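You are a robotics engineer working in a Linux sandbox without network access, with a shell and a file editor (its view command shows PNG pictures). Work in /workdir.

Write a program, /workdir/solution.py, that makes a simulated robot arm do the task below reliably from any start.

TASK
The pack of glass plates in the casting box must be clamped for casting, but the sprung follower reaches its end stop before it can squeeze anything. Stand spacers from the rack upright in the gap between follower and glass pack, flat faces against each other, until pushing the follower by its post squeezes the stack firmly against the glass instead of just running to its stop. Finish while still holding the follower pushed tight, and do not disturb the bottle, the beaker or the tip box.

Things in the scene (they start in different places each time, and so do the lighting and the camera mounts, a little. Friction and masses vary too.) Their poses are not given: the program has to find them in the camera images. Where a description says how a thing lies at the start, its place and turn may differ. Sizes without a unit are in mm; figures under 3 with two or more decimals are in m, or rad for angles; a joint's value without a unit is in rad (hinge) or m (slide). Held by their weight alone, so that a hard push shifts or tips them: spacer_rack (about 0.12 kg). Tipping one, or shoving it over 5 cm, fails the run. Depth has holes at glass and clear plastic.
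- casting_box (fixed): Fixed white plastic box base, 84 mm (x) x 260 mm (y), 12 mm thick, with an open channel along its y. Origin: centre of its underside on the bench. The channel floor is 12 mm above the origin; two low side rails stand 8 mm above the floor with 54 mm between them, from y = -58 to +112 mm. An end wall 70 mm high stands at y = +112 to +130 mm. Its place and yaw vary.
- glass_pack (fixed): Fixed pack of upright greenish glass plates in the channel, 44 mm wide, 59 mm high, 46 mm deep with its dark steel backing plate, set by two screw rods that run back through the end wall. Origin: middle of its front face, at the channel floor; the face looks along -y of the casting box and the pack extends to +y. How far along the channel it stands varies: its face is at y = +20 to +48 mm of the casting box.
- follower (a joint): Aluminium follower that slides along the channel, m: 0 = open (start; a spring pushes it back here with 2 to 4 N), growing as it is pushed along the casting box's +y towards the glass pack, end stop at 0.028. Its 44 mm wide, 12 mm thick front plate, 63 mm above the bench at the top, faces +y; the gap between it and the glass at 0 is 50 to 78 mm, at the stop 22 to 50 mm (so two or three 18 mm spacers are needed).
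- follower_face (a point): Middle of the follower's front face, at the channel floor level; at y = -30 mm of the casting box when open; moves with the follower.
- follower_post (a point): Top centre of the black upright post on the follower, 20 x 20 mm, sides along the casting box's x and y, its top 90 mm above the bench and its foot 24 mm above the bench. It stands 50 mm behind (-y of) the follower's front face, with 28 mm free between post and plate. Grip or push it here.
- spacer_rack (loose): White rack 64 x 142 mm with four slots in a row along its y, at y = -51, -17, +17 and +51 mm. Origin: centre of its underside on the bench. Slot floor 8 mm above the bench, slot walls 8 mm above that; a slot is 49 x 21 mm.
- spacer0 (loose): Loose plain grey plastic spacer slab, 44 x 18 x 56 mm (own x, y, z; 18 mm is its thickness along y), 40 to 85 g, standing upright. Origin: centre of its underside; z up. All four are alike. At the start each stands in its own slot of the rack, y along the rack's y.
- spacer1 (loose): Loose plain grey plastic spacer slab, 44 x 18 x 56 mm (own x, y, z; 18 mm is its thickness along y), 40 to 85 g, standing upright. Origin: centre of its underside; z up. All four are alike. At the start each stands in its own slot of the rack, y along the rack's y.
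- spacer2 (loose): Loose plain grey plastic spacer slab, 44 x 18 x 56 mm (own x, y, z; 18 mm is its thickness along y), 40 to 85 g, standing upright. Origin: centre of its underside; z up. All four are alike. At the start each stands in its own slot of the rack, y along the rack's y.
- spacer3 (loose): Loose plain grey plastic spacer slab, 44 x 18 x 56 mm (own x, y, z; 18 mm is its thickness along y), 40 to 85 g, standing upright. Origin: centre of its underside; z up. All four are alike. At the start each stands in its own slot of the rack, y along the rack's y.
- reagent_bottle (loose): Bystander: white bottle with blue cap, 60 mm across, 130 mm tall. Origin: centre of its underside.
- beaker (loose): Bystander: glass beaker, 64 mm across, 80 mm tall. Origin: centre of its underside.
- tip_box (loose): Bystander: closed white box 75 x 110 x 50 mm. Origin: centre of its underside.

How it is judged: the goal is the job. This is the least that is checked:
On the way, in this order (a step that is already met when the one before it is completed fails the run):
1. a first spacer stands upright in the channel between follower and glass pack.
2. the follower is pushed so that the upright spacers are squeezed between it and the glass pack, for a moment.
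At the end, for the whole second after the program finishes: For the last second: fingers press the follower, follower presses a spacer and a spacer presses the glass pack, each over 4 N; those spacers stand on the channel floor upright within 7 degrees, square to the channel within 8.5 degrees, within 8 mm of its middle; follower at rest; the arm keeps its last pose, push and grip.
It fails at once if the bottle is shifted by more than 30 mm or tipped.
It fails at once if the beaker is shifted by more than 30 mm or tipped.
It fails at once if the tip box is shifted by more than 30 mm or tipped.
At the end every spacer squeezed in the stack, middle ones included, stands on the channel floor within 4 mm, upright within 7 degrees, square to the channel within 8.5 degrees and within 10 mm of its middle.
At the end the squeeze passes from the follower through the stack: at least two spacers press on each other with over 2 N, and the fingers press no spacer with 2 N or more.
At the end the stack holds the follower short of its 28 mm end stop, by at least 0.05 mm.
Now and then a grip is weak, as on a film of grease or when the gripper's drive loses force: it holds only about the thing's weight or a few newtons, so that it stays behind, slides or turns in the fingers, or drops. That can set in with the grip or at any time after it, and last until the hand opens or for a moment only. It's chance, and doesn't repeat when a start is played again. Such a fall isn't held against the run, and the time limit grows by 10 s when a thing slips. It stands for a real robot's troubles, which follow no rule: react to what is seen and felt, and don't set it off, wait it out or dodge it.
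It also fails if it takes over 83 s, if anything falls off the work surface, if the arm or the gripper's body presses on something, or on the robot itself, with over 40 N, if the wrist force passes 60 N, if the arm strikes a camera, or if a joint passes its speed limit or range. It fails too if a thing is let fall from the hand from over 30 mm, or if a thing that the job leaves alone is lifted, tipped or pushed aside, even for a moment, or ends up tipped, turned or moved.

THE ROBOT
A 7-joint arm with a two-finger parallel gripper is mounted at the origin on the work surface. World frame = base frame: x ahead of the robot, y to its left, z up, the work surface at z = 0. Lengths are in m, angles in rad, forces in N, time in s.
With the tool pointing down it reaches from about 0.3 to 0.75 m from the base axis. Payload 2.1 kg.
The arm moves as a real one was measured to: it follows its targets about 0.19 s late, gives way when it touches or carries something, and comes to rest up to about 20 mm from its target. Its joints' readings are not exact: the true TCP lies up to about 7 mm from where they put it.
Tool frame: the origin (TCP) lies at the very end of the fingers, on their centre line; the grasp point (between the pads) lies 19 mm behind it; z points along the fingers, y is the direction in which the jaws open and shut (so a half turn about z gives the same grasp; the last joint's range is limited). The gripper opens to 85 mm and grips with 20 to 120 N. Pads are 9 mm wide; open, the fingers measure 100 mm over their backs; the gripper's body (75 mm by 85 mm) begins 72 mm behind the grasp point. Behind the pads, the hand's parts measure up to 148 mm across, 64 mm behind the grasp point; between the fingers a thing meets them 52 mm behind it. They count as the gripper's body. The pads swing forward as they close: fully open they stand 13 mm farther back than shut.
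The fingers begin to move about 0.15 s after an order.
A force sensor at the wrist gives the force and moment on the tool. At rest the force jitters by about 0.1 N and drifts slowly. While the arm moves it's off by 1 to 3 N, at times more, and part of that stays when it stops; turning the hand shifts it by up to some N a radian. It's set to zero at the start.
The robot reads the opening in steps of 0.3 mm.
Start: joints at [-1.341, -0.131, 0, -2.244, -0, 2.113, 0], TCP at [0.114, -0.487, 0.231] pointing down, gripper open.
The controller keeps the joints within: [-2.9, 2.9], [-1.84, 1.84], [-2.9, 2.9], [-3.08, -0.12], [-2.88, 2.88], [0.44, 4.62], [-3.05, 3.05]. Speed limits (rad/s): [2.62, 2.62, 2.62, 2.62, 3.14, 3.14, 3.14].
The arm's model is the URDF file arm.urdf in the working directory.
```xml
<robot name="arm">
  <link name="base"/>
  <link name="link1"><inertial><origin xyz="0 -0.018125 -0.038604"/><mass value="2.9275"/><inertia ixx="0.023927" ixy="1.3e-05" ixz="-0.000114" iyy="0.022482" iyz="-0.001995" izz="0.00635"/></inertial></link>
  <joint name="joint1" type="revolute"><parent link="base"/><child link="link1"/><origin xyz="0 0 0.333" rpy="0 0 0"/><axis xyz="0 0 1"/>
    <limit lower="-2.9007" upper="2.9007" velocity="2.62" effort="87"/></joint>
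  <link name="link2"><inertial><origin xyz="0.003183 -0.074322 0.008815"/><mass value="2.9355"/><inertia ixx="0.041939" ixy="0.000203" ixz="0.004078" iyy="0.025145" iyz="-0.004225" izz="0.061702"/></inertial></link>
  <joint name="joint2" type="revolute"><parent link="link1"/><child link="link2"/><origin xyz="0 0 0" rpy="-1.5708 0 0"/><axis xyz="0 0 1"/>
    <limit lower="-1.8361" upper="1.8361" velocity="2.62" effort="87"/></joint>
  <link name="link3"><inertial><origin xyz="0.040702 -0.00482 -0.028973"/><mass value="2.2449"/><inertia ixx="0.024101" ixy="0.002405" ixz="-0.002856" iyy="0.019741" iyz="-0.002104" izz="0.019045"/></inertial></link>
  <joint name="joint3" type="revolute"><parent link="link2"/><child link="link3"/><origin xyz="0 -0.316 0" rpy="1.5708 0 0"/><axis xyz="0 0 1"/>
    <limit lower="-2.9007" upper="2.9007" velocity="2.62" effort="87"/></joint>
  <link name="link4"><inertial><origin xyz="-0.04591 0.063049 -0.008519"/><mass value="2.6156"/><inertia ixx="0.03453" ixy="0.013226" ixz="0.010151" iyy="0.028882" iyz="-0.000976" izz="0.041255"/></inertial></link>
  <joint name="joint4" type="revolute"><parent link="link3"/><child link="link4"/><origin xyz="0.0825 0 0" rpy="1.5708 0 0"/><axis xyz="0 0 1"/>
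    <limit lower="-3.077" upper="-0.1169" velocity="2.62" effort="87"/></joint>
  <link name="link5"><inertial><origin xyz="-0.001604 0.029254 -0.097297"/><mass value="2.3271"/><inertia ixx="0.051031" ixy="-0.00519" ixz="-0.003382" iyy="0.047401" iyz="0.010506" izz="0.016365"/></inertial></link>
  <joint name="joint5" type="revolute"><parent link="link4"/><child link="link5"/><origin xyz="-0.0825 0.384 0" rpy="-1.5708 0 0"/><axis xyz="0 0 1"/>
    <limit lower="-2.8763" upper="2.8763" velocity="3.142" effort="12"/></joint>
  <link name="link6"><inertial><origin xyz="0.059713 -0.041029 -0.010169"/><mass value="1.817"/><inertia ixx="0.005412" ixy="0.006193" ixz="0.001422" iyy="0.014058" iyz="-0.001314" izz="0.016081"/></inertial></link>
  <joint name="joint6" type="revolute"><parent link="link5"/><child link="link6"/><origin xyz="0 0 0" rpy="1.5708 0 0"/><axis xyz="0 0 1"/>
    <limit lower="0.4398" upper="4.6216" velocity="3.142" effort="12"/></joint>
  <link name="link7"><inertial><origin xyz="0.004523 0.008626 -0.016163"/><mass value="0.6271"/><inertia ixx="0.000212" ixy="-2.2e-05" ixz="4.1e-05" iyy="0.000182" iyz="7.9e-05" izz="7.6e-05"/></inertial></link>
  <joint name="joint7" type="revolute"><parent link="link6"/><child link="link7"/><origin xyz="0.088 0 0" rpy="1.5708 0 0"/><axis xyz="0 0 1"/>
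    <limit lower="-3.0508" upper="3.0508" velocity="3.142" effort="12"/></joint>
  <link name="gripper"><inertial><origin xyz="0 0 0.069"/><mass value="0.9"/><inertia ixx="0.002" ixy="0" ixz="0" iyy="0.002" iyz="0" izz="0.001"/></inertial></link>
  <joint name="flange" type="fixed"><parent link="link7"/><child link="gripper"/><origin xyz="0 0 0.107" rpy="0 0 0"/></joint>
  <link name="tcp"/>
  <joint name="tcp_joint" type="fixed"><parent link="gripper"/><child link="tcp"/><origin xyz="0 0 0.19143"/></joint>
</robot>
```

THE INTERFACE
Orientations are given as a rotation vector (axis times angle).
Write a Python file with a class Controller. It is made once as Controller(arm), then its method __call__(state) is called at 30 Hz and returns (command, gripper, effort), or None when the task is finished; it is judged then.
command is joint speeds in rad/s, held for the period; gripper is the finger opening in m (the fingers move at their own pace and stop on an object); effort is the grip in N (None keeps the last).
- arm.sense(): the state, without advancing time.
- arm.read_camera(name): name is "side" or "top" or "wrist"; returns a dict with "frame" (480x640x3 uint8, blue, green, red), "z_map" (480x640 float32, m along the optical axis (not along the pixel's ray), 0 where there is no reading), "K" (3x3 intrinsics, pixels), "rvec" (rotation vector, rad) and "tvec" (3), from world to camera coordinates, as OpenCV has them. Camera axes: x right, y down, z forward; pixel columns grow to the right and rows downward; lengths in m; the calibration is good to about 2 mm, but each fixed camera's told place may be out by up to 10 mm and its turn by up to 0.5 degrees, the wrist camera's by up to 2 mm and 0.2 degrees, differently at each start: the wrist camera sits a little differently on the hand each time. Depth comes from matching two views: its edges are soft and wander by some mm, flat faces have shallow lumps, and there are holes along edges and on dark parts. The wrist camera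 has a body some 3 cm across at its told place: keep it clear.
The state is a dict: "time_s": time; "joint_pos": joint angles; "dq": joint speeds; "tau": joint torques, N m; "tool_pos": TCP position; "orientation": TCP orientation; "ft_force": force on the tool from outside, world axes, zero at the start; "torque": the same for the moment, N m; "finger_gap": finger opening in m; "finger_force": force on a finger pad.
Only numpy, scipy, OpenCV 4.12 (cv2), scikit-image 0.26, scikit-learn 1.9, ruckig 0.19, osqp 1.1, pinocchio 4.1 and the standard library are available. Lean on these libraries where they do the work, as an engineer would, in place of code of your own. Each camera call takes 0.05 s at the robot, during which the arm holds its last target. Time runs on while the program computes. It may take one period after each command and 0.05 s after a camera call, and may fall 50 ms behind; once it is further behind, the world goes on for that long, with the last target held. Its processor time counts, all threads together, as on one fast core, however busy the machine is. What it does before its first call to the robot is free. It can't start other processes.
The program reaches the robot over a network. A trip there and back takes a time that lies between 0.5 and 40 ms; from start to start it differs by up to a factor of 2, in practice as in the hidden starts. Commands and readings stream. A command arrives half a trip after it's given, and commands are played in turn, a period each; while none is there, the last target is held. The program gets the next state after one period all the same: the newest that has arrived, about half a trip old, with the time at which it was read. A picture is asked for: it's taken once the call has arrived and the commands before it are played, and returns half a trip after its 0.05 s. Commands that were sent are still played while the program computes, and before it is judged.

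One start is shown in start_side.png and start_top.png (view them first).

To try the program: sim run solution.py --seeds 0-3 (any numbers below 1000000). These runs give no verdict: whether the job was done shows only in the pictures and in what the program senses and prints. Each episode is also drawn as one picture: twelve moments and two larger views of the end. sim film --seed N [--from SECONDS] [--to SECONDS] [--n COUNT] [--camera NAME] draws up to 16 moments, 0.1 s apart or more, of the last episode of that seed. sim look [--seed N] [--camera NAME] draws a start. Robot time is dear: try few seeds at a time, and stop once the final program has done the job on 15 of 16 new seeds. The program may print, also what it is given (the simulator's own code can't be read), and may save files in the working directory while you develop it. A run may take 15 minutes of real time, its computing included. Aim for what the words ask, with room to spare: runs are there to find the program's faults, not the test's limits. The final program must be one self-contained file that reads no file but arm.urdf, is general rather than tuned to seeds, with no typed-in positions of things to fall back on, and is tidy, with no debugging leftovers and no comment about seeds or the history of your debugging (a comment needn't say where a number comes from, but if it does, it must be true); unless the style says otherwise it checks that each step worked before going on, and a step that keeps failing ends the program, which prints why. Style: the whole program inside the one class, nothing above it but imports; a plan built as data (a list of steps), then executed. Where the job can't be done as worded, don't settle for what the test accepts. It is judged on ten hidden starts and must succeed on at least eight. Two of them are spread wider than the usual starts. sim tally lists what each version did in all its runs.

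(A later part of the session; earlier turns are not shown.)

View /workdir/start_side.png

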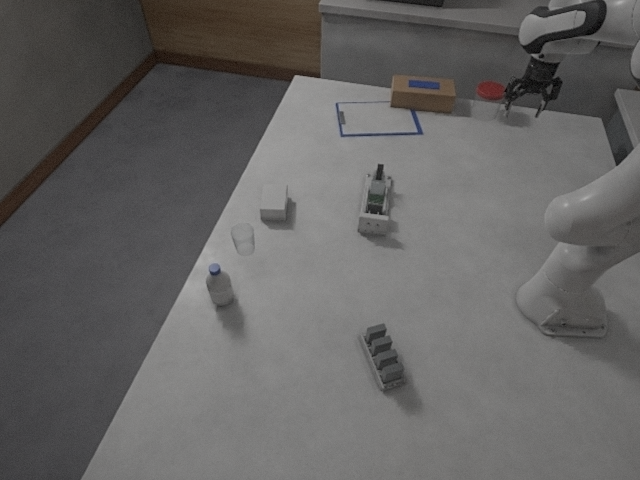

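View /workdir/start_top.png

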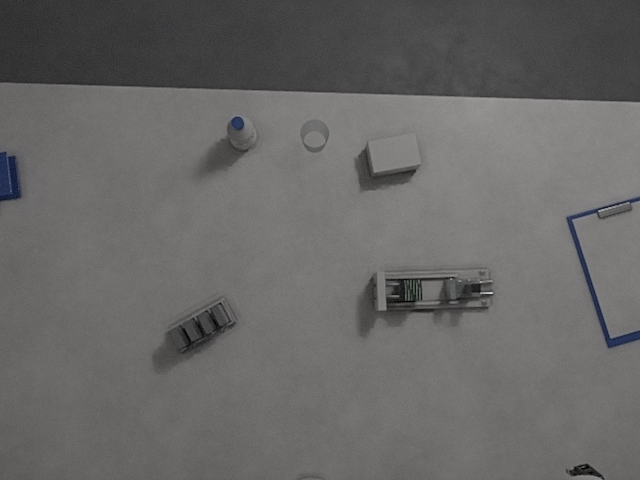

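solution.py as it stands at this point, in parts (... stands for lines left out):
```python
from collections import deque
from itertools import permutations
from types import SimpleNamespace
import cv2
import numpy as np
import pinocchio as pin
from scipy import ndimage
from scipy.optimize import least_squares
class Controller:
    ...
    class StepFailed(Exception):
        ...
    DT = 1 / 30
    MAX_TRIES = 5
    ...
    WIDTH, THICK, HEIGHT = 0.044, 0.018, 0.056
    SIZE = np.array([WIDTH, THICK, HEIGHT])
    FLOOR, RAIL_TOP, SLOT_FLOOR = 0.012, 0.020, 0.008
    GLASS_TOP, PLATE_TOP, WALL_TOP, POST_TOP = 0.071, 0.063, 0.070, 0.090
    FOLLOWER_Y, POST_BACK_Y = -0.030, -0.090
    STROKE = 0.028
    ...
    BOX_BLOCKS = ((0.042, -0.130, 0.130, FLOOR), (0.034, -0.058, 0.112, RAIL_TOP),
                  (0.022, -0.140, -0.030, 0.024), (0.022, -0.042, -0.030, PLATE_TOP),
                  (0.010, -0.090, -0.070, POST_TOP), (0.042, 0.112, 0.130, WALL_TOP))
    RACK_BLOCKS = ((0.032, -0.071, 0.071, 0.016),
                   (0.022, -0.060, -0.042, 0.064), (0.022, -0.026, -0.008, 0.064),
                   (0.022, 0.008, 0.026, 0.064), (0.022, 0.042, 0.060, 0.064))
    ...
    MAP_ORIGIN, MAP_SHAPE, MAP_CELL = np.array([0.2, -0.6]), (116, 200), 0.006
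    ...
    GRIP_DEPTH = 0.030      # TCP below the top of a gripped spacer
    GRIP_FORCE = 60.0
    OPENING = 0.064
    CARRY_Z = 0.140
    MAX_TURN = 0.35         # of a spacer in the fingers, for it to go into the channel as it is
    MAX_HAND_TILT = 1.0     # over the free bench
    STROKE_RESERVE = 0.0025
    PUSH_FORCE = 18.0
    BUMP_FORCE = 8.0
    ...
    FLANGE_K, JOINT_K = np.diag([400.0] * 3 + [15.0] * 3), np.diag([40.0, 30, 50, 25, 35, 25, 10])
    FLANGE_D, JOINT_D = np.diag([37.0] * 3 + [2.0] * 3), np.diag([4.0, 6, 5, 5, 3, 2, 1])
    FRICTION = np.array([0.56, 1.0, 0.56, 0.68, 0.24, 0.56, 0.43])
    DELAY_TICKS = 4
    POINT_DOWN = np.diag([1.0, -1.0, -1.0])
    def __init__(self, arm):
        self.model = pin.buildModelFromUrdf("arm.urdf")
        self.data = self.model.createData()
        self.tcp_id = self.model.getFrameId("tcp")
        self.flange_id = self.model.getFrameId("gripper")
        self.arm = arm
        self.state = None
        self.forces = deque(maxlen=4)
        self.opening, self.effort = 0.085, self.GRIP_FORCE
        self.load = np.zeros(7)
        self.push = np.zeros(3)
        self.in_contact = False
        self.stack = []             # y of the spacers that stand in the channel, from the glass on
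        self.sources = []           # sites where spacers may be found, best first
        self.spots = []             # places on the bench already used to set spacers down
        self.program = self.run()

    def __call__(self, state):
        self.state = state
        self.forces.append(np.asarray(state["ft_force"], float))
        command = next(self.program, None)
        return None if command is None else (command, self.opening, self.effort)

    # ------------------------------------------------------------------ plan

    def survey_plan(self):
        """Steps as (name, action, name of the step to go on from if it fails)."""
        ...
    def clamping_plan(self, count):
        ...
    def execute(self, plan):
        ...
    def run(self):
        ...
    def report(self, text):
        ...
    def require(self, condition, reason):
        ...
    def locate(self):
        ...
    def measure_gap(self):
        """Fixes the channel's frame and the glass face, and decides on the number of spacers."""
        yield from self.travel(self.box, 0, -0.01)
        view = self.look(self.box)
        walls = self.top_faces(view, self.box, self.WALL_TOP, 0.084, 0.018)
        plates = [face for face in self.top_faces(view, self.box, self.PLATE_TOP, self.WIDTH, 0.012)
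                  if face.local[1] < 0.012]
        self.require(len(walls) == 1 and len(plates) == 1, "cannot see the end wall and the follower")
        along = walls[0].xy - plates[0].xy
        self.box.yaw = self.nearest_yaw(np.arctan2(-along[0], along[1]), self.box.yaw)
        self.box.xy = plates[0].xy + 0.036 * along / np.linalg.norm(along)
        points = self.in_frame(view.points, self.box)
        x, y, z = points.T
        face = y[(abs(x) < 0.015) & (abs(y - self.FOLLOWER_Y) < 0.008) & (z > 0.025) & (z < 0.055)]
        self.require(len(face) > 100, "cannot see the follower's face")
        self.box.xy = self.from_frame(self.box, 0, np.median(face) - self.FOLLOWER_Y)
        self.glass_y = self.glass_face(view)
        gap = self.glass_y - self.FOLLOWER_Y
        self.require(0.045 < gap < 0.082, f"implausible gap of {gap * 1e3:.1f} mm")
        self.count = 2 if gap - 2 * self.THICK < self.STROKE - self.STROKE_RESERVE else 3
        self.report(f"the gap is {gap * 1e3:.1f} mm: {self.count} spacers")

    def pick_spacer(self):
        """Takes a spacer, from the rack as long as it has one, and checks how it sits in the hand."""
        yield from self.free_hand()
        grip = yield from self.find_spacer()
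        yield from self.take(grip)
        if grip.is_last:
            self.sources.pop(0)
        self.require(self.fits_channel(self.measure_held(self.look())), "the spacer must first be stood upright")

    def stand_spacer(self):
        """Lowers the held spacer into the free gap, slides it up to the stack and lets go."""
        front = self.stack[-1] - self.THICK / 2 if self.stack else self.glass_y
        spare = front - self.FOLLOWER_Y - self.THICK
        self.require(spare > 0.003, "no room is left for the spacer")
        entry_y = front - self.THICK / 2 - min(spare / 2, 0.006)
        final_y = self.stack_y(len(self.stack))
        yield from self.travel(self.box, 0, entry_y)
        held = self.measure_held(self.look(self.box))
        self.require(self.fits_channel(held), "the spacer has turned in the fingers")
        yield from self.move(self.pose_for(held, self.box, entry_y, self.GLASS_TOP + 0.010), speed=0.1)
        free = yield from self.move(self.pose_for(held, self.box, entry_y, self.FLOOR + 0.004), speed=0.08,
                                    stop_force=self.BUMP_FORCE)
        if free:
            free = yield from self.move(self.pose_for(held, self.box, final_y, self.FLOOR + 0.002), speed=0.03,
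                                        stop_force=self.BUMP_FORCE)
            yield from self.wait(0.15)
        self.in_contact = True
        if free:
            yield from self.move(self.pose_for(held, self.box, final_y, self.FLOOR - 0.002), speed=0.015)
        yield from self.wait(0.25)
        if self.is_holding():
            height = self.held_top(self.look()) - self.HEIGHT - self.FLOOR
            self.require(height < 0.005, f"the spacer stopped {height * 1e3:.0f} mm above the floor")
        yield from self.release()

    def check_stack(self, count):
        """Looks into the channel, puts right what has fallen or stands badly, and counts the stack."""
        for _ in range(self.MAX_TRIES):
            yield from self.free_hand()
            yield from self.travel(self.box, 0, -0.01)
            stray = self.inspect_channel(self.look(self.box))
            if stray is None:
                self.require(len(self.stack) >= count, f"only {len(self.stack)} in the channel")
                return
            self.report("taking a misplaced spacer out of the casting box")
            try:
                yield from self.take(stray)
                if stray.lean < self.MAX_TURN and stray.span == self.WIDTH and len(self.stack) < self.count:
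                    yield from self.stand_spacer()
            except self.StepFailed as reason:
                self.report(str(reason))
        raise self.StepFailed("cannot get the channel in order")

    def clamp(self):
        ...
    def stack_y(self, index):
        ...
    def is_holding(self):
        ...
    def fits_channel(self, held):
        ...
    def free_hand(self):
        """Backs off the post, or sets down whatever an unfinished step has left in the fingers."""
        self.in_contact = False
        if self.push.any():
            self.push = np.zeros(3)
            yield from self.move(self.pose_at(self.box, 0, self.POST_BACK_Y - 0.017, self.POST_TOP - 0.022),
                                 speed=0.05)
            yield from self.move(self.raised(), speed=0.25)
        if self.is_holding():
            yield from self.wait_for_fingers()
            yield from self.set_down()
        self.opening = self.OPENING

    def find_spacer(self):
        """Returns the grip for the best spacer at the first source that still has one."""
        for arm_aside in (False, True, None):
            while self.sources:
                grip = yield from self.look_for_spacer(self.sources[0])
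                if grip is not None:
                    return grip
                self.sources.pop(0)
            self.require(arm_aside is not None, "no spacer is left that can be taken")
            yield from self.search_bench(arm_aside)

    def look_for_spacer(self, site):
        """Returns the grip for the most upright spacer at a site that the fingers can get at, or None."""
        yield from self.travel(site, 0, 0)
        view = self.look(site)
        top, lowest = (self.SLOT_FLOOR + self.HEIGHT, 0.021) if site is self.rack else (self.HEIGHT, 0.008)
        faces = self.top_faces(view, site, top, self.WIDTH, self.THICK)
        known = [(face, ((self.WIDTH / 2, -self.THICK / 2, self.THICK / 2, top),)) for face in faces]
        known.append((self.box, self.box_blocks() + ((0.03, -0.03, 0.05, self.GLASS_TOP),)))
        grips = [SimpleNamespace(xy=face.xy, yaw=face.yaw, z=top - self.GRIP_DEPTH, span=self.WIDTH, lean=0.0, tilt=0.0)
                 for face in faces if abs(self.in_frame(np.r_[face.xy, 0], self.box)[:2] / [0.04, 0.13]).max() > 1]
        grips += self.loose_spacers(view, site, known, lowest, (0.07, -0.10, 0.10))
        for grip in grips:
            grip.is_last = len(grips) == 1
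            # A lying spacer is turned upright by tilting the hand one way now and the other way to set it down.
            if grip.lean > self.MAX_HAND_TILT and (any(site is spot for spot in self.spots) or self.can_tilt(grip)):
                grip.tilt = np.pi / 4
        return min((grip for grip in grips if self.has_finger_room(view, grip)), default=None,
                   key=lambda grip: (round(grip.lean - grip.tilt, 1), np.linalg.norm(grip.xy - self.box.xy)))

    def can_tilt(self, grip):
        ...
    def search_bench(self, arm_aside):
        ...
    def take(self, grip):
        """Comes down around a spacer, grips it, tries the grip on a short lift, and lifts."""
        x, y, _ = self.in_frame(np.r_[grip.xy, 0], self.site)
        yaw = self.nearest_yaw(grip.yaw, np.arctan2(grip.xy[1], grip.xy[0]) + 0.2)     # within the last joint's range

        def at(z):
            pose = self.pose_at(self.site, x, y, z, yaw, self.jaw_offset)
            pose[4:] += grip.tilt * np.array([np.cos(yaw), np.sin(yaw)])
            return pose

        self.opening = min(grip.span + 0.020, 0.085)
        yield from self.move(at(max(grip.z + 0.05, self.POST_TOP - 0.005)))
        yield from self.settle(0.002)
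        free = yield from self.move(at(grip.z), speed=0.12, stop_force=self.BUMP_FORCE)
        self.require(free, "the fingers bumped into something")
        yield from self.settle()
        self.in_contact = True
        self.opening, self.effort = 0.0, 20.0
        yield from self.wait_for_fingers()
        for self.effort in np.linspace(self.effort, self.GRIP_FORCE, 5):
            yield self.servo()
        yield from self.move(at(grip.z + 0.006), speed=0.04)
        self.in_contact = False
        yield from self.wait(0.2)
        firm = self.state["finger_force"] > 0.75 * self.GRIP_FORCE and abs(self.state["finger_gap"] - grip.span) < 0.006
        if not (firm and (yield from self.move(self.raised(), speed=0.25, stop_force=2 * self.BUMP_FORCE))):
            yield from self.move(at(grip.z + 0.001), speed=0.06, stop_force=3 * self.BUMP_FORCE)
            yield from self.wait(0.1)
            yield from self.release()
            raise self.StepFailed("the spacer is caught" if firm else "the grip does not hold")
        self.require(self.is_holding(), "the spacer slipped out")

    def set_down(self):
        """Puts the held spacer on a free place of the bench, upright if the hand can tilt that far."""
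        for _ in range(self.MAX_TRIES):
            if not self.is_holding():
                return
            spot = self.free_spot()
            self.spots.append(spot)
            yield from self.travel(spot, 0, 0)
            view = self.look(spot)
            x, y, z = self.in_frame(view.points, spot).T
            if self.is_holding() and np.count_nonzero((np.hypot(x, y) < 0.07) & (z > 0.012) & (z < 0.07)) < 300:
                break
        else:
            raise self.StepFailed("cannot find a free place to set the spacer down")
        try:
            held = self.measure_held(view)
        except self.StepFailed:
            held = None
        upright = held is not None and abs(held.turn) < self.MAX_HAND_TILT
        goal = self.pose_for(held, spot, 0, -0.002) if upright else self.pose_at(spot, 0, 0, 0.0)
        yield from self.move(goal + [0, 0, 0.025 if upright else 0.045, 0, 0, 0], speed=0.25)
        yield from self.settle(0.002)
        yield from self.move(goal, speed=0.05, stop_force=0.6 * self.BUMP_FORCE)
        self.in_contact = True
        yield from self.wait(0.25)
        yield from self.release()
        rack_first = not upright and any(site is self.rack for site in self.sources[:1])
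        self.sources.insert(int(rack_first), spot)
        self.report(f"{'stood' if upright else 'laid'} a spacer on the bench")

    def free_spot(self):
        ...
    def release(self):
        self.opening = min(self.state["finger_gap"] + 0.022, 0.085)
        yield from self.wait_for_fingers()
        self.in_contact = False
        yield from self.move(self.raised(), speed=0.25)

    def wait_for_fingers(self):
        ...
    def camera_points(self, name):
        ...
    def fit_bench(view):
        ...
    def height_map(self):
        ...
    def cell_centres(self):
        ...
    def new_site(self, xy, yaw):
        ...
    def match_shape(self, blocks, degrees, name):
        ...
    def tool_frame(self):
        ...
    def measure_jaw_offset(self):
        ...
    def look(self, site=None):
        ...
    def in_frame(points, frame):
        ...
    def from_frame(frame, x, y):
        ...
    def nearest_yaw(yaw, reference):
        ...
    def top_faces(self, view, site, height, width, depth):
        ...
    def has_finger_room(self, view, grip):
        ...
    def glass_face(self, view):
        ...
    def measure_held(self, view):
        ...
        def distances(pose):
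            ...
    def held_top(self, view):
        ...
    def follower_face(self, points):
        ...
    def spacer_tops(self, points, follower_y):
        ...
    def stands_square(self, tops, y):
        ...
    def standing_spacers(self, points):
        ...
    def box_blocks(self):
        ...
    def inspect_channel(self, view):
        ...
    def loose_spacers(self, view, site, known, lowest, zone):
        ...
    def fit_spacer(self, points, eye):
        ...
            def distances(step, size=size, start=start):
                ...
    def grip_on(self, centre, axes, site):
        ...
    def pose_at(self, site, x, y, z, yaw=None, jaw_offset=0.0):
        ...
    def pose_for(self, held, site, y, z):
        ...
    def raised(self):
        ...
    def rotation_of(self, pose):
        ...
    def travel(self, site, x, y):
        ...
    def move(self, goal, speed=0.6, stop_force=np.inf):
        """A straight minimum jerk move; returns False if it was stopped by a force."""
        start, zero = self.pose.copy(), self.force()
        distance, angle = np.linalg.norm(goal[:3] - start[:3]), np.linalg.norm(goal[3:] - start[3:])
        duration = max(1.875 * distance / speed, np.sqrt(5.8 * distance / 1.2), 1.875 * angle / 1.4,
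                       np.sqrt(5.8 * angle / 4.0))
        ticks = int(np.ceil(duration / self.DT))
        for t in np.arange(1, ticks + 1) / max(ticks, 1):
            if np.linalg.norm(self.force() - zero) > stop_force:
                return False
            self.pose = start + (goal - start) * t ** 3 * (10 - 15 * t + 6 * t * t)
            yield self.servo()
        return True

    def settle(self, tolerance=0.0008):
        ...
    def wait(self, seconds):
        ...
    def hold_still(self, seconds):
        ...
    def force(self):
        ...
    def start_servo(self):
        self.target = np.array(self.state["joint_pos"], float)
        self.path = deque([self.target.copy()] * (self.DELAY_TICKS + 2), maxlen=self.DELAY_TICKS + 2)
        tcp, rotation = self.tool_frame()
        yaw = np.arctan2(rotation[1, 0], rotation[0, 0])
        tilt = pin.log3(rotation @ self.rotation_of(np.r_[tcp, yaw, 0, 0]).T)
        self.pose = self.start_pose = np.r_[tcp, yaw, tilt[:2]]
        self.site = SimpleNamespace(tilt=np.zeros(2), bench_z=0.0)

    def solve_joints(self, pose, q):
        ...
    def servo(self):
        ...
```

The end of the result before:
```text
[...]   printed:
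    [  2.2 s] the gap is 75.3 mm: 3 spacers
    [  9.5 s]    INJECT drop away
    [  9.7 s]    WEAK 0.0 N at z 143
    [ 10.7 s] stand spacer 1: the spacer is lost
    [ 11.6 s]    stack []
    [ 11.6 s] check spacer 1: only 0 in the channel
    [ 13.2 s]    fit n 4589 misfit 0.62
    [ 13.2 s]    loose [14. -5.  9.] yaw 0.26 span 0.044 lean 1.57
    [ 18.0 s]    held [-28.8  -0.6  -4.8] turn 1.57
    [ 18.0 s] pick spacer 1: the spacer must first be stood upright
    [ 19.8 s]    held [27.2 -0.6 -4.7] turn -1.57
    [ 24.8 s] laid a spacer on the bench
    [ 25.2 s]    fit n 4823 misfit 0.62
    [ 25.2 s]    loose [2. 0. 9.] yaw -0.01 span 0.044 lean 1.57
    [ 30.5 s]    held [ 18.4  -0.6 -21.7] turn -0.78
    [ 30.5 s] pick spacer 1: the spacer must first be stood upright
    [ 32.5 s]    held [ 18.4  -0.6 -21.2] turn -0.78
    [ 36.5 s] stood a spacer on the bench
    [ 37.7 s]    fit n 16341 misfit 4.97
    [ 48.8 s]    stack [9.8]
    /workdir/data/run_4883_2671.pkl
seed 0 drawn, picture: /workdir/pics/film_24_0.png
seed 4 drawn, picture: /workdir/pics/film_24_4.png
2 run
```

```bash
cd /workdir; cat > dev/edit5.py <<'E'
s=open('solution.py').read()
def between(a,b,new):
    global s
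    i=s.index(a);j=s.index(b,i);s=s[:i]+new+s[j:]
def rep(a,b):
    global s
    assert s.count(a)==1,(a,s.count(a));s=s.replace(a,b)
between("        self.arm = arm\n","    def __call__",'''        self.arm = arm
        self.state = None
        self.forces = deque(maxlen=4)

        # What is found out on the way.
        self.box = self.rack = None
        self.site = SimpleNamespace(tilt=np.zeros(2), bench_z=0.0)      # the site looked at last
        self.heights = self.clearance = None
        self.jaw_offset = self.glass_y = self.count = None
        self.stack = []             # y of the spacers that stand in the channel, from the glass on
        self.sources = []           # sites where spacers may be found, best first
        self.spots = []             # places on the bench already used to set spacers down

        # What the arm and the hand are told.
        self.pose = self.start_pose = self.path = self.target = None
        self.opening, self.effort = 0.085, self.GRIP_FORCE
        self.load = np.zeros(7)     # learnt joint torques; frozen while in contact
        self.push = np.zeros(3)
        self.in_contact = False
        self.program = self.run()

''')
rep("        self.pose = self.start_pose = np.r_[tcp, yaw, tilt[:2]]\n        self.site = SimpleNamespace(tilt=np.zeros(2), bench_z=0.0)\n","        self.pose = self.start_pose = np.r_[tcp, yaw, tilt[:2]]\n")
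rep('''        yield from self.travel(self.box, 0, -0.01)
        view = self.look(self.box)
        walls''','''        yield from self.travel(self.box, 0, 0.025)
        view = self.look(self.box)
        walls''')
between("        for arm_aside in (False","    def look_for_spacer",'''        searches = [False, True]        # of the bench: first with the arm where it is, then with it aside
        while self.sources or searches:
            if not self.sources:
                yield from self.search_bench(arm_aside=searches.pop(0))
                continue
            grip = yield from self.look_for_spacer(self.sources[0])
            if grip is not None:
                return grip
            self.sources.pop(0)
        raise self.StepFailed("no spacer is left that can be taken")

''')
rep('''        for self.effort in np.linspace(self.effort, self.GRIP_FORCE, 5):
''','''        while self.effort < self.GRIP_FORCE:
            self.effort += 10.0
''')
rep('''returns False if it was stopped by a force."""
        start, zero = self.pose.copy(), self.force()
''','''returns whether it got to its end.

        Given a stop force, it ends early on feeling that much, or on losing what the hand holds.
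        """
        start, zero = self.pose.copy(), self.force()
        must_hold = np.isfinite(stop_force) and self.is_holding()
''')
rep("            if np.linalg.norm(self.force() - zero) > stop_force:","            if np.linalg.norm(self.force() - zero) > stop_force or (must_hold and not self.is_holding()):")
between("        firm = self.state","    def set_down",'''        firm = self.state["finger_force"] > 0.75 * self.GRIP_FORCE and abs(self.state["finger_gap"] - grip.span) < 0.006
        if firm and (yield from self.move(self.raised(), speed=0.25, stop_force=2 * self.BUMP_FORCE)):
            return
        if not self.is_holding():
            yield from self.wait(0.3)
            raise self.StepFailed("the spacer slipped out")
        yield from self.move(at(grip.z + 0.001), speed=0.06, stop_force=3 * self.BUMP_FORCE)
        yield from self.wait(0.1)
        yield from self.release()
        raise self.StepFailed("the spacer is caught" if firm else "the grip does not hold")

''')
rep('''            yield from self.free_hand()
            yield from self.travel(self.box, 0, -0.01)
''','''            yield from self.free_hand()
            yield from self.travel(self.box, 0, -0.01)
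''')
rep('''        self.opening = self.OPENING

    def find_spacer''','''        yield from self.move(self.raised(), speed=0.25)
        self.opening = self.OPENING

    def find_spacer''')
rep('''                                 speed=0.05)
            yield from self.move(self.raised(), speed=0.25)
''','''                                 speed=0.05)
''')
rep('''        if self.is_holding():
            yield from self.wait_for_fingers()
            yield from self.set_down()
''','''        if self.is_holding():
            yield from self.wait_for_fingers()      # they may be closing on nothing
            yield from self.set_down()
''')
open('solution.py','w').write(s)
E
python3 dev/edit5.py; cat solution.py; awk 'length>120' solution.py | wc -l
```

```text
from collections import deque
from itertools import permutations
from types import SimpleNamespace

import cv2
import numpy as np
import pinocchio as pin
from scipy import ndimage
from scipy.optimize import least_squares


class Controller:
    """Stands spacers between the follower and the glass pack, then holds the follower tight.

    The top camera finds the casting box and the rack roughly; the wrist camera measures
    whatever is touched. Spacers are gripped across their width, so the fingers stay beside
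    the stack. Steps are generators that yield one joint speed command per period.
    Lengths are in m. In a thing's frame x runs across it, y along it and z up from the bench.
    """

    class StepFailed(Exception):
        """A step's check did not pass; the message says why."""

    DT = 1 / 30
    MAX_TRIES = 5

    # Things.
    WIDTH, THICK, HEIGHT = 0.044, 0.018, 0.056
    SIZE = np.array([WIDTH, THICK, HEIGHT])
    FLOOR, RAIL_TOP, SLOT_FLOOR = 0.012, 0.020, 0.008
    GLASS_TOP, PLATE_TOP, WALL_TOP, POST_TOP = 0.071, 0.063, 0.070, 0.090
    FOLLOWER_Y, POST_BACK_Y = -0.030, -0.090
    STROKE = 0.028
    # Shapes as blocks: half width, y from, y to, top.
    BOX_BLOCKS = ((0.042, -0.130, 0.130, FLOOR), (0.034, -0.058, 0.112, RAIL_TOP),
                  (0.022, -0.140, -0.030, 0.024), (0.022, -0.042, -0.030, PLATE_TOP),
                  (0.010, -0.090, -0.070, POST_TOP), (0.042, 0.112, 0.130, WALL_TOP))
    RACK_BLOCKS = ((0.032, -0.071, 0.071, 0.016),
                   (0.022, -0.060, -0.042, 0.064), (0.022, -0.026, -0.008, 0.064),
                   (0.022, 0.008, 0.026, 0.064), (0.022, 0.042, 0.060, 0.064))
    # Height map of the bench within reach.
    MAP_ORIGIN, MAP_SHAPE, MAP_CELL = np.array([0.2, -0.6]), (116, 200), 0.006

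    # Handling.
    GRIP_DEPTH = 0.030      # TCP below the top of a gripped spacer
    GRIP_FORCE = 60.0
    OPENING = 0.064
    CARRY_Z = 0.140
    MAX_TURN = 0.35         # of a spacer in the fingers, for it to go into the channel as it is
    MAX_HAND_TILT = 1.0     # over the free bench
    STROKE_RESERVE = 0.0025
    PUSH_FORCE = 18.0
    BUMP_FORCE = 8.0

    # The arm acts as a delayed spring and damper, at the flange and in the joints, with friction.
    FLANGE_K, JOINT_K = np.diag([400.0] * 3 + [15.0] * 3), np.diag([40.0, 30, 50, 25, 35, 25, 10])
    FLANGE_D, JOINT_D = np.diag([37.0] * 3 + [2.0] * 3), np.diag([4.0, 6, 5, 5, 3, 2, 1])
    FRICTION = np.array([0.56, 1.0, 0.56, 0.68, 0.24, 0.56, 0.43])
    DELAY_TICKS = 4
    POINT_DOWN = np.diag([1.0, -1.0, -1.0])

    def __init__(self, arm):
        self.model = pin.buildModelFromUrdf("arm.urdf")
        self.data = self.model.createData()
        self.tcp_id = self.model.getFrameId("tcp")
        self.flange_id = self.model.getFrameId("gripper")
        self.arm = arm
        self.state = None
        self.forces = deque(maxlen=4)

        # What is found out on the way.
        self.box = self.rack = None
        self.site = SimpleNamespace(tilt=np.zeros(2), bench_z=0.0)      # the site looked at last
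        self.heights = self.clearance = None
        self.jaw_offset = self.glass_y = self.count = None
        self.stack = []             # y of the spacers that stand in the channel, from the glass on
        self.sources = []           # sites where spacers may be found, best first
        self.spots = []             # places on the bench already used to set spacers down

        # What the arm and the hand are told.
        self.pose = self.start_pose = self.path = self.target = None
        self.opening, self.effort = 0.085, self.GRIP_FORCE
        self.load = np.zeros(7)     # learnt joint torques; frozen while in contact
        self.push = np.zeros(3)
        self.in_contact = False
        self.program = self.run()

    def __call__(self, state):
        self.state = state
        self.forces.append(np.asarray(state["ft_force"], float))
        command = next(self.program, None)
        return None if command is None else (command, self.opening, self.effort)

    # ------------------------------------------------------------------ plan

    def survey_plan(self):
        """Steps as (name, action, name of the step to go on from if it fails)."""
        return [("locate box and rack", self.locate, "locate box and rack"),
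                ("measure the gap", self.measure_gap, "measure the gap")]

    def clamping_plan(self, count):
        plan = []
        for n in range(1, count + 1):
            pick, stand, check = (f"{verb} spacer {n}" for verb in ("pick", "stand", "check"))
            plan += [(pick, self.pick_spacer, pick),
                     (stand, self.stand_spacer, check),
                     (check, lambda n=n: self.check_stack(n), pick)]
        return plan + [("clamp", self.clamp, f"check spacer {count}")]

    def execute(self, plan):
        """Runs the steps in turn; returns whether the plan came to its end."""
        names = [step[0] for step in plan]
        failures = dict.fromkeys(names, 0)
        index = 0
        while index < len(plan):
            name, action, fallback = plan[index]
            try:
                yield from action()
                self.report(f"{name}: done")
                index += 1
            except self.StepFailed as reason:
                failures[name] += 1
                self.report(f"{name}: {reason}")
                if failures[name] == self.MAX_TRIES:
                    self.report(f"giving up: '{name}' failed {self.MAX_TRIES} times ({reason})")
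                    return False
                index = names.index(fallback)
        return True

    def run(self):
        self.start_servo()
        if (yield from self.execute(self.survey_plan())):
            yield from self.execute(self.clamping_plan(self.count))

    def report(self, text):
        print(f"[{self.state['time_s']:5.1f} s] {text}")

    def require(self, condition, reason):
        if not condition:
            raise self.StepFailed(reason)

    # ----------------------------------------------------------------- steps

    def locate(self):
        """Finds the box and the rack in the top camera's height map."""
        yield from self.wait(0.1)
        self.jaw_offset = self.measure_jaw_offset()
        self.heights, seen = self.height_map()
        self.box = self.match_shape(self.BOX_BLOCKS, 360, "casting box")
        self.rack = self.match_shape(self.RACK_BLOCKS, 180, "rack")
        self.rack.yaw = self.nearest_yaw(self.rack.yaw, self.box.yaw)
        self.sources = [self.rack]
        taken = ndimage.binary_opening((self.heights > 0.012) | ~seen, np.ones((2, 2)))
        self.clearance = ndimage.distance_transform_edt(~taken) * self.MAP_CELL

    def measure_gap(self):
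        """Fixes the channel's frame and the glass face, and decides on the number of spacers."""
        yield from self.travel(self.box, 0, 0.025)
        view = self.look(self.box)
        walls = self.top_faces(view, self.box, self.WALL_TOP, 0.084, 0.018)
        plates = [face for face in self.top_faces(view, self.box, self.PLATE_TOP, self.WIDTH, 0.012)
                  if face.local[1] < 0.012]
        self.require(len(walls) == 1 and len(plates) == 1, "cannot see the end wall and the follower")
        along = walls[0].xy - plates[0].xy
        self.box.yaw = self.nearest_yaw(np.arctan2(-along[0], along[1]), self.box.yaw)
        self.box.xy = plates[0].xy + 0.036 * along / np.linalg.norm(along)
        points = self.in_frame(view.points, self.box)
        x, y, z = points.T
        face = y[(abs(x) < 0.015) & (abs(y - self.FOLLOWER_Y) < 0.008) & (z > 0.025) & (z < 0.055)]
        self.require(len(face) > 100, "cannot see the follower's face")
        self.box.xy = self.from_frame(self.box, 0, np.median(face) - self.FOLLOWER_Y)
        self.glass_y = self.glass_face(view)
        gap = self.glass_y - self.FOLLOWER_Y
        self.require(0.045 < gap < 0.082, f"implausible gap of {gap * 1e3:.1f} mm")
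        self.count = 2 if gap - 2 * self.THICK < self.STROKE - self.STROKE_RESERVE else 3
        self.report(f"the gap is {gap * 1e3:.1f} mm: {self.count} spacers")

    def pick_spacer(self):
        """Takes a spacer, from the rack as long as it has one, and checks how it sits in the hand."""
        yield from self.free_hand()
        grip = yield from self.find_spacer()
        yield from self.take(grip)
        if grip.is_last:
            self.sources.pop(0)
        self.require(self.fits_channel(self.measure_held(self.look())), "the spacer must first be stood upright")

    def stand_spacer(self):
        """Lowers the held spacer into the free gap, slides it up to the stack and lets go."""
        front = self.stack[-1] - self.THICK / 2 if self.stack else self.glass_y
        spare = front - self.FOLLOWER_Y - self.THICK
        self.require(spare > 0.003, "no room is left for the spacer")
        entry_y = front - self.THICK / 2 - min(spare / 2, 0.006)
        final_y = self.stack_y(len(self.stack))
        yield from self.travel(self.box, 0, entry_y)
        held = self.measure_held(self.look(self.box))
        self.require(self.fits_channel(held), "the spacer has turned in the fingers")
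        yield from self.move(self.pose_for(held, self.box, entry_y, self.GLASS_TOP + 0.010), speed=0.1)
        free = yield from self.move(self.pose_for(held, self.box, entry_y, self.FLOOR + 0.004), speed=0.08,
                                    stop_force=self.BUMP_FORCE)
        if free:
            free = yield from self.move(self.pose_for(held, self.box, final_y, self.FLOOR + 0.002), speed=0.03,
                                        stop_force=self.BUMP_FORCE)
            yield from self.wait(0.15)
        self.in_contact = True
        if free:
            yield from self.move(self.pose_for(held, self.box, final_y, self.FLOOR - 0.002), speed=0.015)
        yield from self.wait(0.25)
        if self.is_holding():
            height = self.held_top(self.look()) - self.HEIGHT - self.FLOOR
            self.require(height < 0.005, f"the spacer stopped {height * 1e3:.0f} mm above the floor")
        yield from self.release()

    def check_stack(self, count):
        """Looks into the channel, puts right what has fallen or stands badly, and counts the stack."""
        for _ in range(self.MAX_TRIES):
            yield from self.free_hand()
            yield from self.travel(self.box, 0, -0.01)
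            stray = self.inspect_channel(self.look(self.box))
            if stray is None:
                self.require(len(self.stack) >= count, f"only {len(self.stack)} in the channel")
                return
            self.report("taking a misplaced spacer out of the casting box")
            try:
                yield from self.take(stray)
                if stray.lean < self.MAX_TURN and stray.span == self.WIDTH and len(self.stack) < self.count:
                    yield from self.stand_spacer()
            except self.StepFailed as reason:
                self.report(str(reason))
        raise self.StepFailed("cannot get the channel in order")

    def clamp(self):
        """Pushes the post with the shut fingers and checks that the stack, not the stop, holds it."""
        self.opening, self.effort = 0.002, 20.0
        touch_y, push_z = self.POST_BACK_Y - 0.005, self.POST_TOP - 0.022
        stack_depth = len(self.stack) * self.THICK
        yield from self.move(self.pose_at(self.box, 0, touch_y - 0.012, self.POST_TOP + 0.025))
        yield from self.settle(0.002)
        free = yield from self.move(self.pose_at(self.box, 0, touch_y - 0.012, push_z), speed=0.1,
                                    stop_force=self.BUMP_FORCE)
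        self.require(free, "something is in the way behind the post")
        yield from self.settle(0.002)
        zero = self.force()
        tight_y = touch_y + self.glass_y - stack_depth - self.FOLLOWER_Y
        yield from self.move(self.pose_at(self.box, 0, tight_y, push_z), speed=0.035, stop_force=self.PUSH_FORCE)
        along = np.array([-np.sin(self.box.yaw), np.cos(self.box.yaw), 0])
        self.in_contact = True
        for _ in range(round(2.0 / self.DT)):
            step = np.clip(2.0 * (self.PUSH_FORCE - (zero - self.force()) @ along), -15, 15) * self.DT
            self.push = np.clip(self.push @ along + step, 0.1, 1.5 * self.PUSH_FORCE) * along
            yield self.servo()
        yield from self.hold_still(0.4)

        felt = (zero - self.force()) @ along
        points = self.in_frame(self.look().points, self.box)
        face_y = self.follower_face(points)
        stroke = face_y - self.FOLLOWER_Y
        self.report(f"pushing with {felt:.1f} N; the follower has gone {stroke * 1e3:.1f} mm")
        self.require(felt > 0.7 * self.PUSH_FORCE, "the push does not build up")
        self.require(stroke < self.STROKE - 0.0005, "the follower is at its end stop")
        self.require(abs(self.glass_y - face_y - stack_depth) < 0.003, "the stack is not closed up")
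        tops = self.spacer_tops(points, face_y)
        self.require(all(self.stands_square(tops, face_y + (index + 0.5) * self.THICK)
                         for index in range(len(self.stack))), "the stack is out of line")

    # -------------------------------------------------------------- handling

    def stack_y(self, index):
        """Where the middle of a spacer belongs, counted from the glass."""
        return self.glass_y - (index + 0.5) * self.THICK - 0.0005

    def is_holding(self):
        return self.opening == 0 and self.state["finger_gap"] > 0.01

    def fits_channel(self, held):
        return held.span == self.WIDTH and abs(held.turn) < self.MAX_TURN

    def free_hand(self):
        """Backs off the post, or sets down whatever an unfinished step has left in the fingers."""
        self.in_contact = False
        if self.push.any():
            self.push = np.zeros(3)
            yield from self.move(self.pose_at(self.box, 0, self.POST_BACK_Y - 0.017, self.POST_TOP - 0.022),
                                 speed=0.05)
        if self.is_holding():
            yield from self.wait_for_fingers()      # they may be closing on nothing
            yield from self.set_down()
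        yield from self.move(self.raised(), speed=0.25)
        self.opening = self.OPENING

    def find_spacer(self):
        """Returns the grip for the best spacer at the first source that still has one."""
        searches = [False, True]        # of the bench: first with the arm where it is, then with it aside
        while self.sources or searches:
            if not self.sources:
                yield from self.search_bench(arm_aside=searches.pop(0))
                continue
            grip = yield from self.look_for_spacer(self.sources[0])
            if grip is not None:
                return grip
            self.sources.pop(0)
        raise self.StepFailed("no spacer is left that can be taken")

    def look_for_spacer(self, site):
        """Returns the grip for the most upright spacer at a site that the fingers can get at, or None."""
< truncated lines 305-613 >
...rt, loss="cauchy", f_scale=0.001, x_scale=[0.01, 0.01, 0.3],
                                      max_nfev=25))
            if np.percentile(abs(fits[-1].fun), 90) < 0.0015:
                break
        fit = min(fits, key=lambda result: result.cost)
        self.require(np.median(abs(fit.fun)) < 0.0015, "cannot make out the spacer in the hand")
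        turn = self.nearest_yaw(fit.x[2], 0)
        top = fit.x[:2] - self.HEIGHT / 2 * np.array([np.sin(turn), np.cos(turn)])
        return SimpleNamespace(top=np.array([top[0], self.jaw_offset, top[1]]), turn=turn, span=span)

    def held_top(self, view):
        """The height of the top of whatever is between the pads."""
        x, y, z = ((view.points - view.tcp) @ view.tool).T
        heights = view.points[(abs(x) < 0.006) & (abs(y) < 0.014) & (abs(z) < 0.05), 2]
        self.require(len(heights) > 100, "cannot see the spacer in the hand")
        return np.median(heights)

    def follower_face(self, points):
        x, y, z = points.T
        top = (abs(x) < 0.018) & (y > self.FOLLOWER_Y - 0.016) & (y < 0.005) & (abs(z - self.PLATE_TOP) < 0.002)
        self.require(np.count_nonzero(top) > 200, "cannot see the follower")
        return np.median(y[top]) + 0.006

    def spacer_tops(self, points, follower_y):
        """Of points in the box's frame, those at the height of an upright spacer's top in the gap."""
        x, y, z = points.T
        return points[(abs(x) < 0.040) & (y > follower_y - 0.001) & (y < self.glass_y + 0.001)
                      & (abs(z - self.FLOOR - self.HEIGHT) < 0.0025)]

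    def stands_square(self, tops, y):
        """Whether a level top of a spacer's width lies across the middle of the channel at y."""
        face = tops[abs(tops[:, 1] - y) < 0.006]
        if len(face) < 300:
            return False
        slope = np.linalg.lstsq(np.c_[face[:, :2], np.ones(len(face))], face[:, 2], rcond=None)[0]
        left, right = np.percentile(face[:, 0], [2, 98])
        return abs(left + right) / 2 < 0.006 and abs(right - left - self.WIDTH) < 0.008 and np.hypot(*slope[:2]) < 0.09

    def standing_spacers(self, points):
        """The y of the spacers that stand properly in the open gap, from the glass on."""
        tops = self.spacer_tops(points, self.FOLLOWER_Y)
        counts, edges = np.histogram(tops[:, 1], np.arange(self.FOLLOWER_Y - 0.001, self.glass_y + 0.002, 0.001))
        filled = ndimage.binary_closing(np.pad(counts > max(40, 0.4 * counts.max()), 3), np.ones(3))[3:-3]
        stack = []
        for (run,) in ndimage.find_objects(ndimage.label(filled)[0]):
            start, end = edges[run.start], edges[run.stop]
            number = int((end - start + 0.006) / self.THICK)
            middles = [start + (index + 0.5) * (end - start) / number for index in range(number)]
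            # The front edge of a run of tops shows whether its first spacer is skewed.
            sides = [tops[(abs(tops[:, 0] - x) < 0.003) & (abs(tops[:, 1] - start) < 0.008), 1] for x in (-0.013, 0.013)]
            skewed = min(map(len, sides)) < 10 or abs(np.percentile(sides[0], 5) - np.percentile(sides[1], 5)) > 0.0032
            stack += [y for y in middles[int(skewed):] if self.stands_square(tops, y)]
        return stack[::-1]

    def box_blocks(self):
        """The casting box with its glass pack and the screw rods behind that."""
        return self.BOX_BLOCKS + ((0.022, self.glass_y, self.glass_y + 0.046, self.GLASS_TOP),
                                  (0.022, self.glass_y, 0.15, 0.055))

    def inspect_channel(self, view):
        """Renews self.stack; returns the grip for a spacer that must come out again, or None."""
        self.stack = self.standing_spacers(self.in_frame(view.points, self.box))
        if 0 < len(self.stack) < self.count and self.stack[-1] - 1.5 * self.THICK - self.FOLLOWER_Y < 0.004:
            self.stack.pop()        # it leaves too little room for the next one
        blocks = self.box_blocks() + tuple((0.025, y - self.THICK / 2, y + self.THICK / 2, self.FLOOR + self.HEIGHT)
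                                           for y in self.stack)
        strays = self.loose_spacers(view, self.box, [(self.box, blocks)], 0.021, (0.05, -0.13, self.glass_y + 0.03))
        return max(strays, key=lambda grip: grip.z, default=None)

    def loose_spacers(self, view, site, known, lowest, zone):
        """Grips for the spacers that reach into a zone (half width, y from, y to) but are no known block."""
        loose = view.valid & (view.grid[..., 2] > lowest) & (view.grid[..., 2] < self.CARRY_Z - 0.008)
        points = view.grid[loose]
        unexplained = np.ones(len(points), bool)
        for frame, blocks in known:
            x, y, z = self.in_frame(points, frame).T
            for half, start, end, top in blocks:
                unexplained &= (abs(x) > half + 0.004) | (y < start - 0.004) | (y > end + 0.004) | (z > top + 0.004)
        loose[loose] = unexplained
        joined = cv2.morphologyEx(loose.astype(np.uint8), cv2.MORPH_CLOSE, np.ones((3, 3)))
        count, labels = cv2.connectedComponents(cv2.morphologyEx(joined, cv2.MORPH_OPEN, np.ones((9, 9))))
        grips = []
        for label in range(1, count):
            points = view.grid[(labels == label) & loose].astype(float)
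            x, y, _ = self.in_frame(points, site).T
            if len(points) > 600 and np.count_nonzero((abs(x) < zone[0]) & (y > zone[1]) & (y < zone[2])) > 200:
                misfit, centre, axes = self.fit_spacer(points, view.eye)
                if misfit < 0.003:
                    grips.append(self.grip_on(centre, axes, site))
        return grips

    def fit_spacer(self, points, eye):
        """Misfit, centre and axes (columns: width, thickness, height) of a spacer in any pose."""
        random = np.random.default_rng(0)
        points = points[random.choice(len(points), 500, replace=False)]
        a, b, c = points[random.integers(len(points), size=(3, 150))]
        normals = np.cross(b - a, c - a)
        normals /= np.linalg.norm(normals, axis=1, keepdims=True) + 1e-12
        inliers = (abs(points @ normals.T - np.sum(a * normals, axis=1)) < 0.001) & normals.any(axis=1)
        face = points[inliers[:, inliers.sum(axis=0).argmax()]]
        middle = face.mean(axis=0)
        basis = np.linalg.svd(face - middle, full_matrices=False)[2]
        offset, sides, angle = cv2.minAreaRect(((face - middle) @ basis[:2].T).astype(np.float32))
        first = np.array([np.cos(np.radians(angle)), np.sin(np.radians(angle))]) @ basis[:2]
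        normal = basis[2] * np.sign(basis[2] @ (eye - middle))
        frame = np.c_[first, np.cross(normal, first), normal]

        fits = []
        for order in permutations(range(3)):
            size = self.SIZE[list(order)]
            start = middle + np.array(offset) @ basis[:2] - normal * size[2] / 2

            def distances(step, size=size, start=start):
                return np.max(abs((points - start - step[:3]) @ frame @ pin.exp3(step[3:])) - size / 2, axis=1)

            fit = least_squares(distances, np.zeros(6), loss="cauchy", f_scale=0.001,
                                x_scale=[0.01] * 3 + [0.3] * 3, max_nfev=15)
            centre, axes = start + fit.x[:3], frame @ pin.exp3(fit.x[3:])
            sunk = max(0.0, abs(axes[2]) @ size / 2 - centre[2])
            misfit = np.minimum(abs(fit.fun), 0.004).mean() + 0.02 * abs(size[:2] - sides).sum() + 0.1 * sunk
            fits.append((misfit, centre, axes[:, np.argsort(order)]))
        return min(fits, key=lambda fit: fit[0])

    def grip_on(self, centre, axes, site):
        """A grip from above along a level axis: across the channel in the box, elsewhere the width if possible."""
        across = abs(np.array([np.cos(site.yaw), np.sin(site.yaw), 0]) @ axes)
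        on_bench = site is not self.box and (site is not self.rack or abs(self.in_frame(centre, site)[0]) > 0.08)
        jaw = np.argmax(np.array([0.4, 0.2, 0]) - 2 * abs(axes[2]) + (0 if on_bench else across))
        return SimpleNamespace(xy=centre[:2], yaw=self.nearest_yaw(np.arctan2(axes[1, jaw], axes[0, jaw]), site.yaw),
                               z=max(centre[2] - 0.008, 0.003 if on_bench else self.RAIL_TOP), span=self.SIZE[jaw],
                               lean=np.arccos(min(abs(axes[2, 2]), 1.0)), tilt=0.0)

    # ---------------------------------------------------------------- motion
    # A pose is (x, y, z, yaw, tilt about x, tilt about y) of the TCP, as the joint readings put it.

    def pose_at(self, site, x, y, z, yaw=None, jaw_offset=0.0):
        """Pointing down at a place in a site's frame, jaws along its x, camera on its +y side."""
        yaw = site.yaw if yaw is None else yaw
        xy = self.from_frame(site, x, y) + jaw_offset * np.array([np.cos(yaw), np.sin(yaw)])
        return np.r_[xy, z + site.bench_z, yaw - np.pi / 2, site.tilt]

    def pose_for(self, held, site, y, z):
        """The pose at which the held spacer is upright on a site's centre line, its underside at z."""
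        pose = self.pose_at(site, 0, y, z + self.HEIGHT)
        turn = held.turn * np.array([np.cos(site.yaw), np.sin(site.yaw)])
        pose[:3] -= self.rotation_of(np.r_[pose[:4], turn]) @ held.top
        pose[4:] += turn
        return pose

    def raised(self):
        return np.r_[self.pose[:2], max(self.pose[2], self.CARRY_Z + self.site.bench_z), self.pose[3:]]

    def rotation_of(self, pose):
        return pin.exp3(np.r_[pose[4:], 0]) @ pin.rpy.rpyToMatrix(0, 0, float(pose[3])) @ self.POINT_DOWN

    def travel(self, site, x, y):
        """Goes to a place over a site at carrying height and comes to rest for a picture."""
        goal = self.pose_at(site, x, y, self.CARRY_Z)
        yield from self.move(self.raised(), speed=0.25)
        way = np.linspace(self.pose[:2], goal[:2], 12)[1:-1]
        below = np.linalg.norm(self.cell_centres()[:, :, None] - way, axis=-1).min(axis=-1) < 0.05
        if self.heights[below].max(initial=0) > self.POST_TOP + 0.02:
            for pose in (self.pose, goal):      # over the top of something tall
                yield from self.move(np.r_[pose[:2], self.CARRY_Z + 0.05, pose[3:]])
        yield from self.move(goal)
        yield from self.settle(0.003)

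    def move(self, goal, speed=0.6, stop_force=np.inf):
        """A straight minimum jerk move; returns whether it got to its end.

        Given a stop force, it ends early on feeling that much, or on losing what the hand holds.
        """
        start, zero = self.pose.copy(), self.force()
        must_hold = np.isfinite(stop_force) and self.is_holding()
        distance, angle = np.linalg.norm(goal[:3] - start[:3]), np.linalg.norm(goal[3:] - start[3:])
        duration = max(1.875 * distance / speed, np.sqrt(5.8 * distance / 1.2), 1.875 * angle / 1.4,
                       np.sqrt(5.8 * angle / 4.0))
        ticks = int(np.ceil(duration / self.DT))
        for t in np.arange(1, ticks + 1) / max(ticks, 1):
            if np.linalg.norm(self.force() - zero) > stop_force or (must_hold and not self.is_holding()):
                return False
            self.pose = start + (goal - start) * t ** 3 * (10 - 15 * t + 6 * t * t)
            yield self.servo()
        return True

    def settle(self, tolerance=0.0008):
        """Waits, for a second at most, until the TCP rests at its pose."""
        calm = 0
        for _ in range(round(1.0 / self.DT)):
            yield self.servo()
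            near = np.linalg.norm(self.state["tool_pos"] - self.pose[:3]) < tolerance
            calm = calm + 1 if near and np.max(np.abs(self.state["dq"])) < 0.015 else 0
            if calm == 3:
                return

    def wait(self, seconds):
        for _ in range(round(seconds / self.DT)):
            yield self.servo()

    def hold_still(self, seconds):
        """Keeps the arm's target as it is."""
        for _ in range(round(seconds / self.DT)):
            yield np.zeros(7)

    def force(self):
        return np.mean(self.forces, axis=0)

    def start_servo(self):
        self.target = np.array(self.state["joint_pos"], float)
        self.path = deque([self.target.copy()] * (self.DELAY_TICKS + 2), maxlen=self.DELAY_TICKS + 2)
        tcp, rotation = self.tool_frame()
        yaw = np.arctan2(rotation[1, 0], rotation[0, 0])
        tilt = pin.log3(rotation @ self.rotation_of(np.r_[tcp, yaw, 0, 0]).T)
        self.pose = self.start_pose = np.r_[tcp, yaw, tilt[:2]]

    def solve_joints(self, pose, q):
        """Inverse kinematics from a nearby solution, with the third joint left where it is."""
        rotation = self.rotation_of(pose)
        for _ in range(3):
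            jacobian = pin.computeFrameJacobian(self.model, self.data, q, self.tcp_id, pin.LOCAL_WORLD_ALIGNED)
            jacobian[:, 2] = 0
            tcp = pin.updateFramePlacement(self.model, self.data, self.tcp_id)
            error = np.r_[pose[:3] - tcp.translation, pin.log3(rotation @ tcp.rotation.T)]
            q = q + jacobian.T @ np.linalg.solve(jacobian @ jacobian.T + 1e-5 * np.eye(6), error)
        return np.clip(q, self.model.lowerPositionLimit + 0.06, self.model.upperPositionLimit - 0.06)

    def servo(self):
        """One command that makes the soft arm follow self.pose and exert self.push.

        The torque wanted for damping, inertia, friction and load is turned into an offset of the
        arm's target through its spring.
        """
        path = self.path
        path.append(self.solve_joints(self.pose, path[-1]))
        speed = (path[-1] - path[-2]) / self.DT
        acceleration = (path[-1] - 2 * path[-2] + path[-3]) / self.DT ** 2
        # Feedback fades out at speed, where the uncertain delay would pass for an error.
        error = (path[1] - self.state["joint_pos"]) / (1 + (np.max(abs(path[1] - path[0])) / self.DT / 0.25) ** 2)
        jacobian = pin.computeFrameJacobian(self.model, self.data, path[-1], self.flange_id, pin.LOCAL_WORLD_ALIGNED)
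        stiffness = jacobian.T @ self.FLANGE_K @ jacobian + self.JOINT_K
        damping = jacobian.T @ self.FLANGE_D @ jacobian + self.JOINT_D
        at_tcp = pin.computeFrameJacobian(self.model, self.data, path[-1], self.tcp_id, pin.LOCAL_WORLD_ALIGNED)
        if not self.in_contact:
            self.load = np.clip(self.load + 2.2 * self.DT * stiffness @ error, -8, 8)
        torque = (damping @ speed + pin.crba(self.model, self.data, path[-1]) @ acceleration
                  + self.FRICTION * np.clip((speed + 15 * error) / 0.02, -1, 1)
                  + 0.4 * stiffness @ error + self.load + at_tcp[:3].T @ self.push)
        wanted = np.clip(path[-1] + np.linalg.solve(stiffness, torque),
                         self.model.lowerPositionLimit + 0.03, self.model.upperPositionLimit - 0.03)
        command = (wanted - self.target) / self.DT
        command /= max(1.0, np.max(abs(command) / (0.75 * self.model.velocityLimit)))
        self.target += command * self.DT
        return command
1
```

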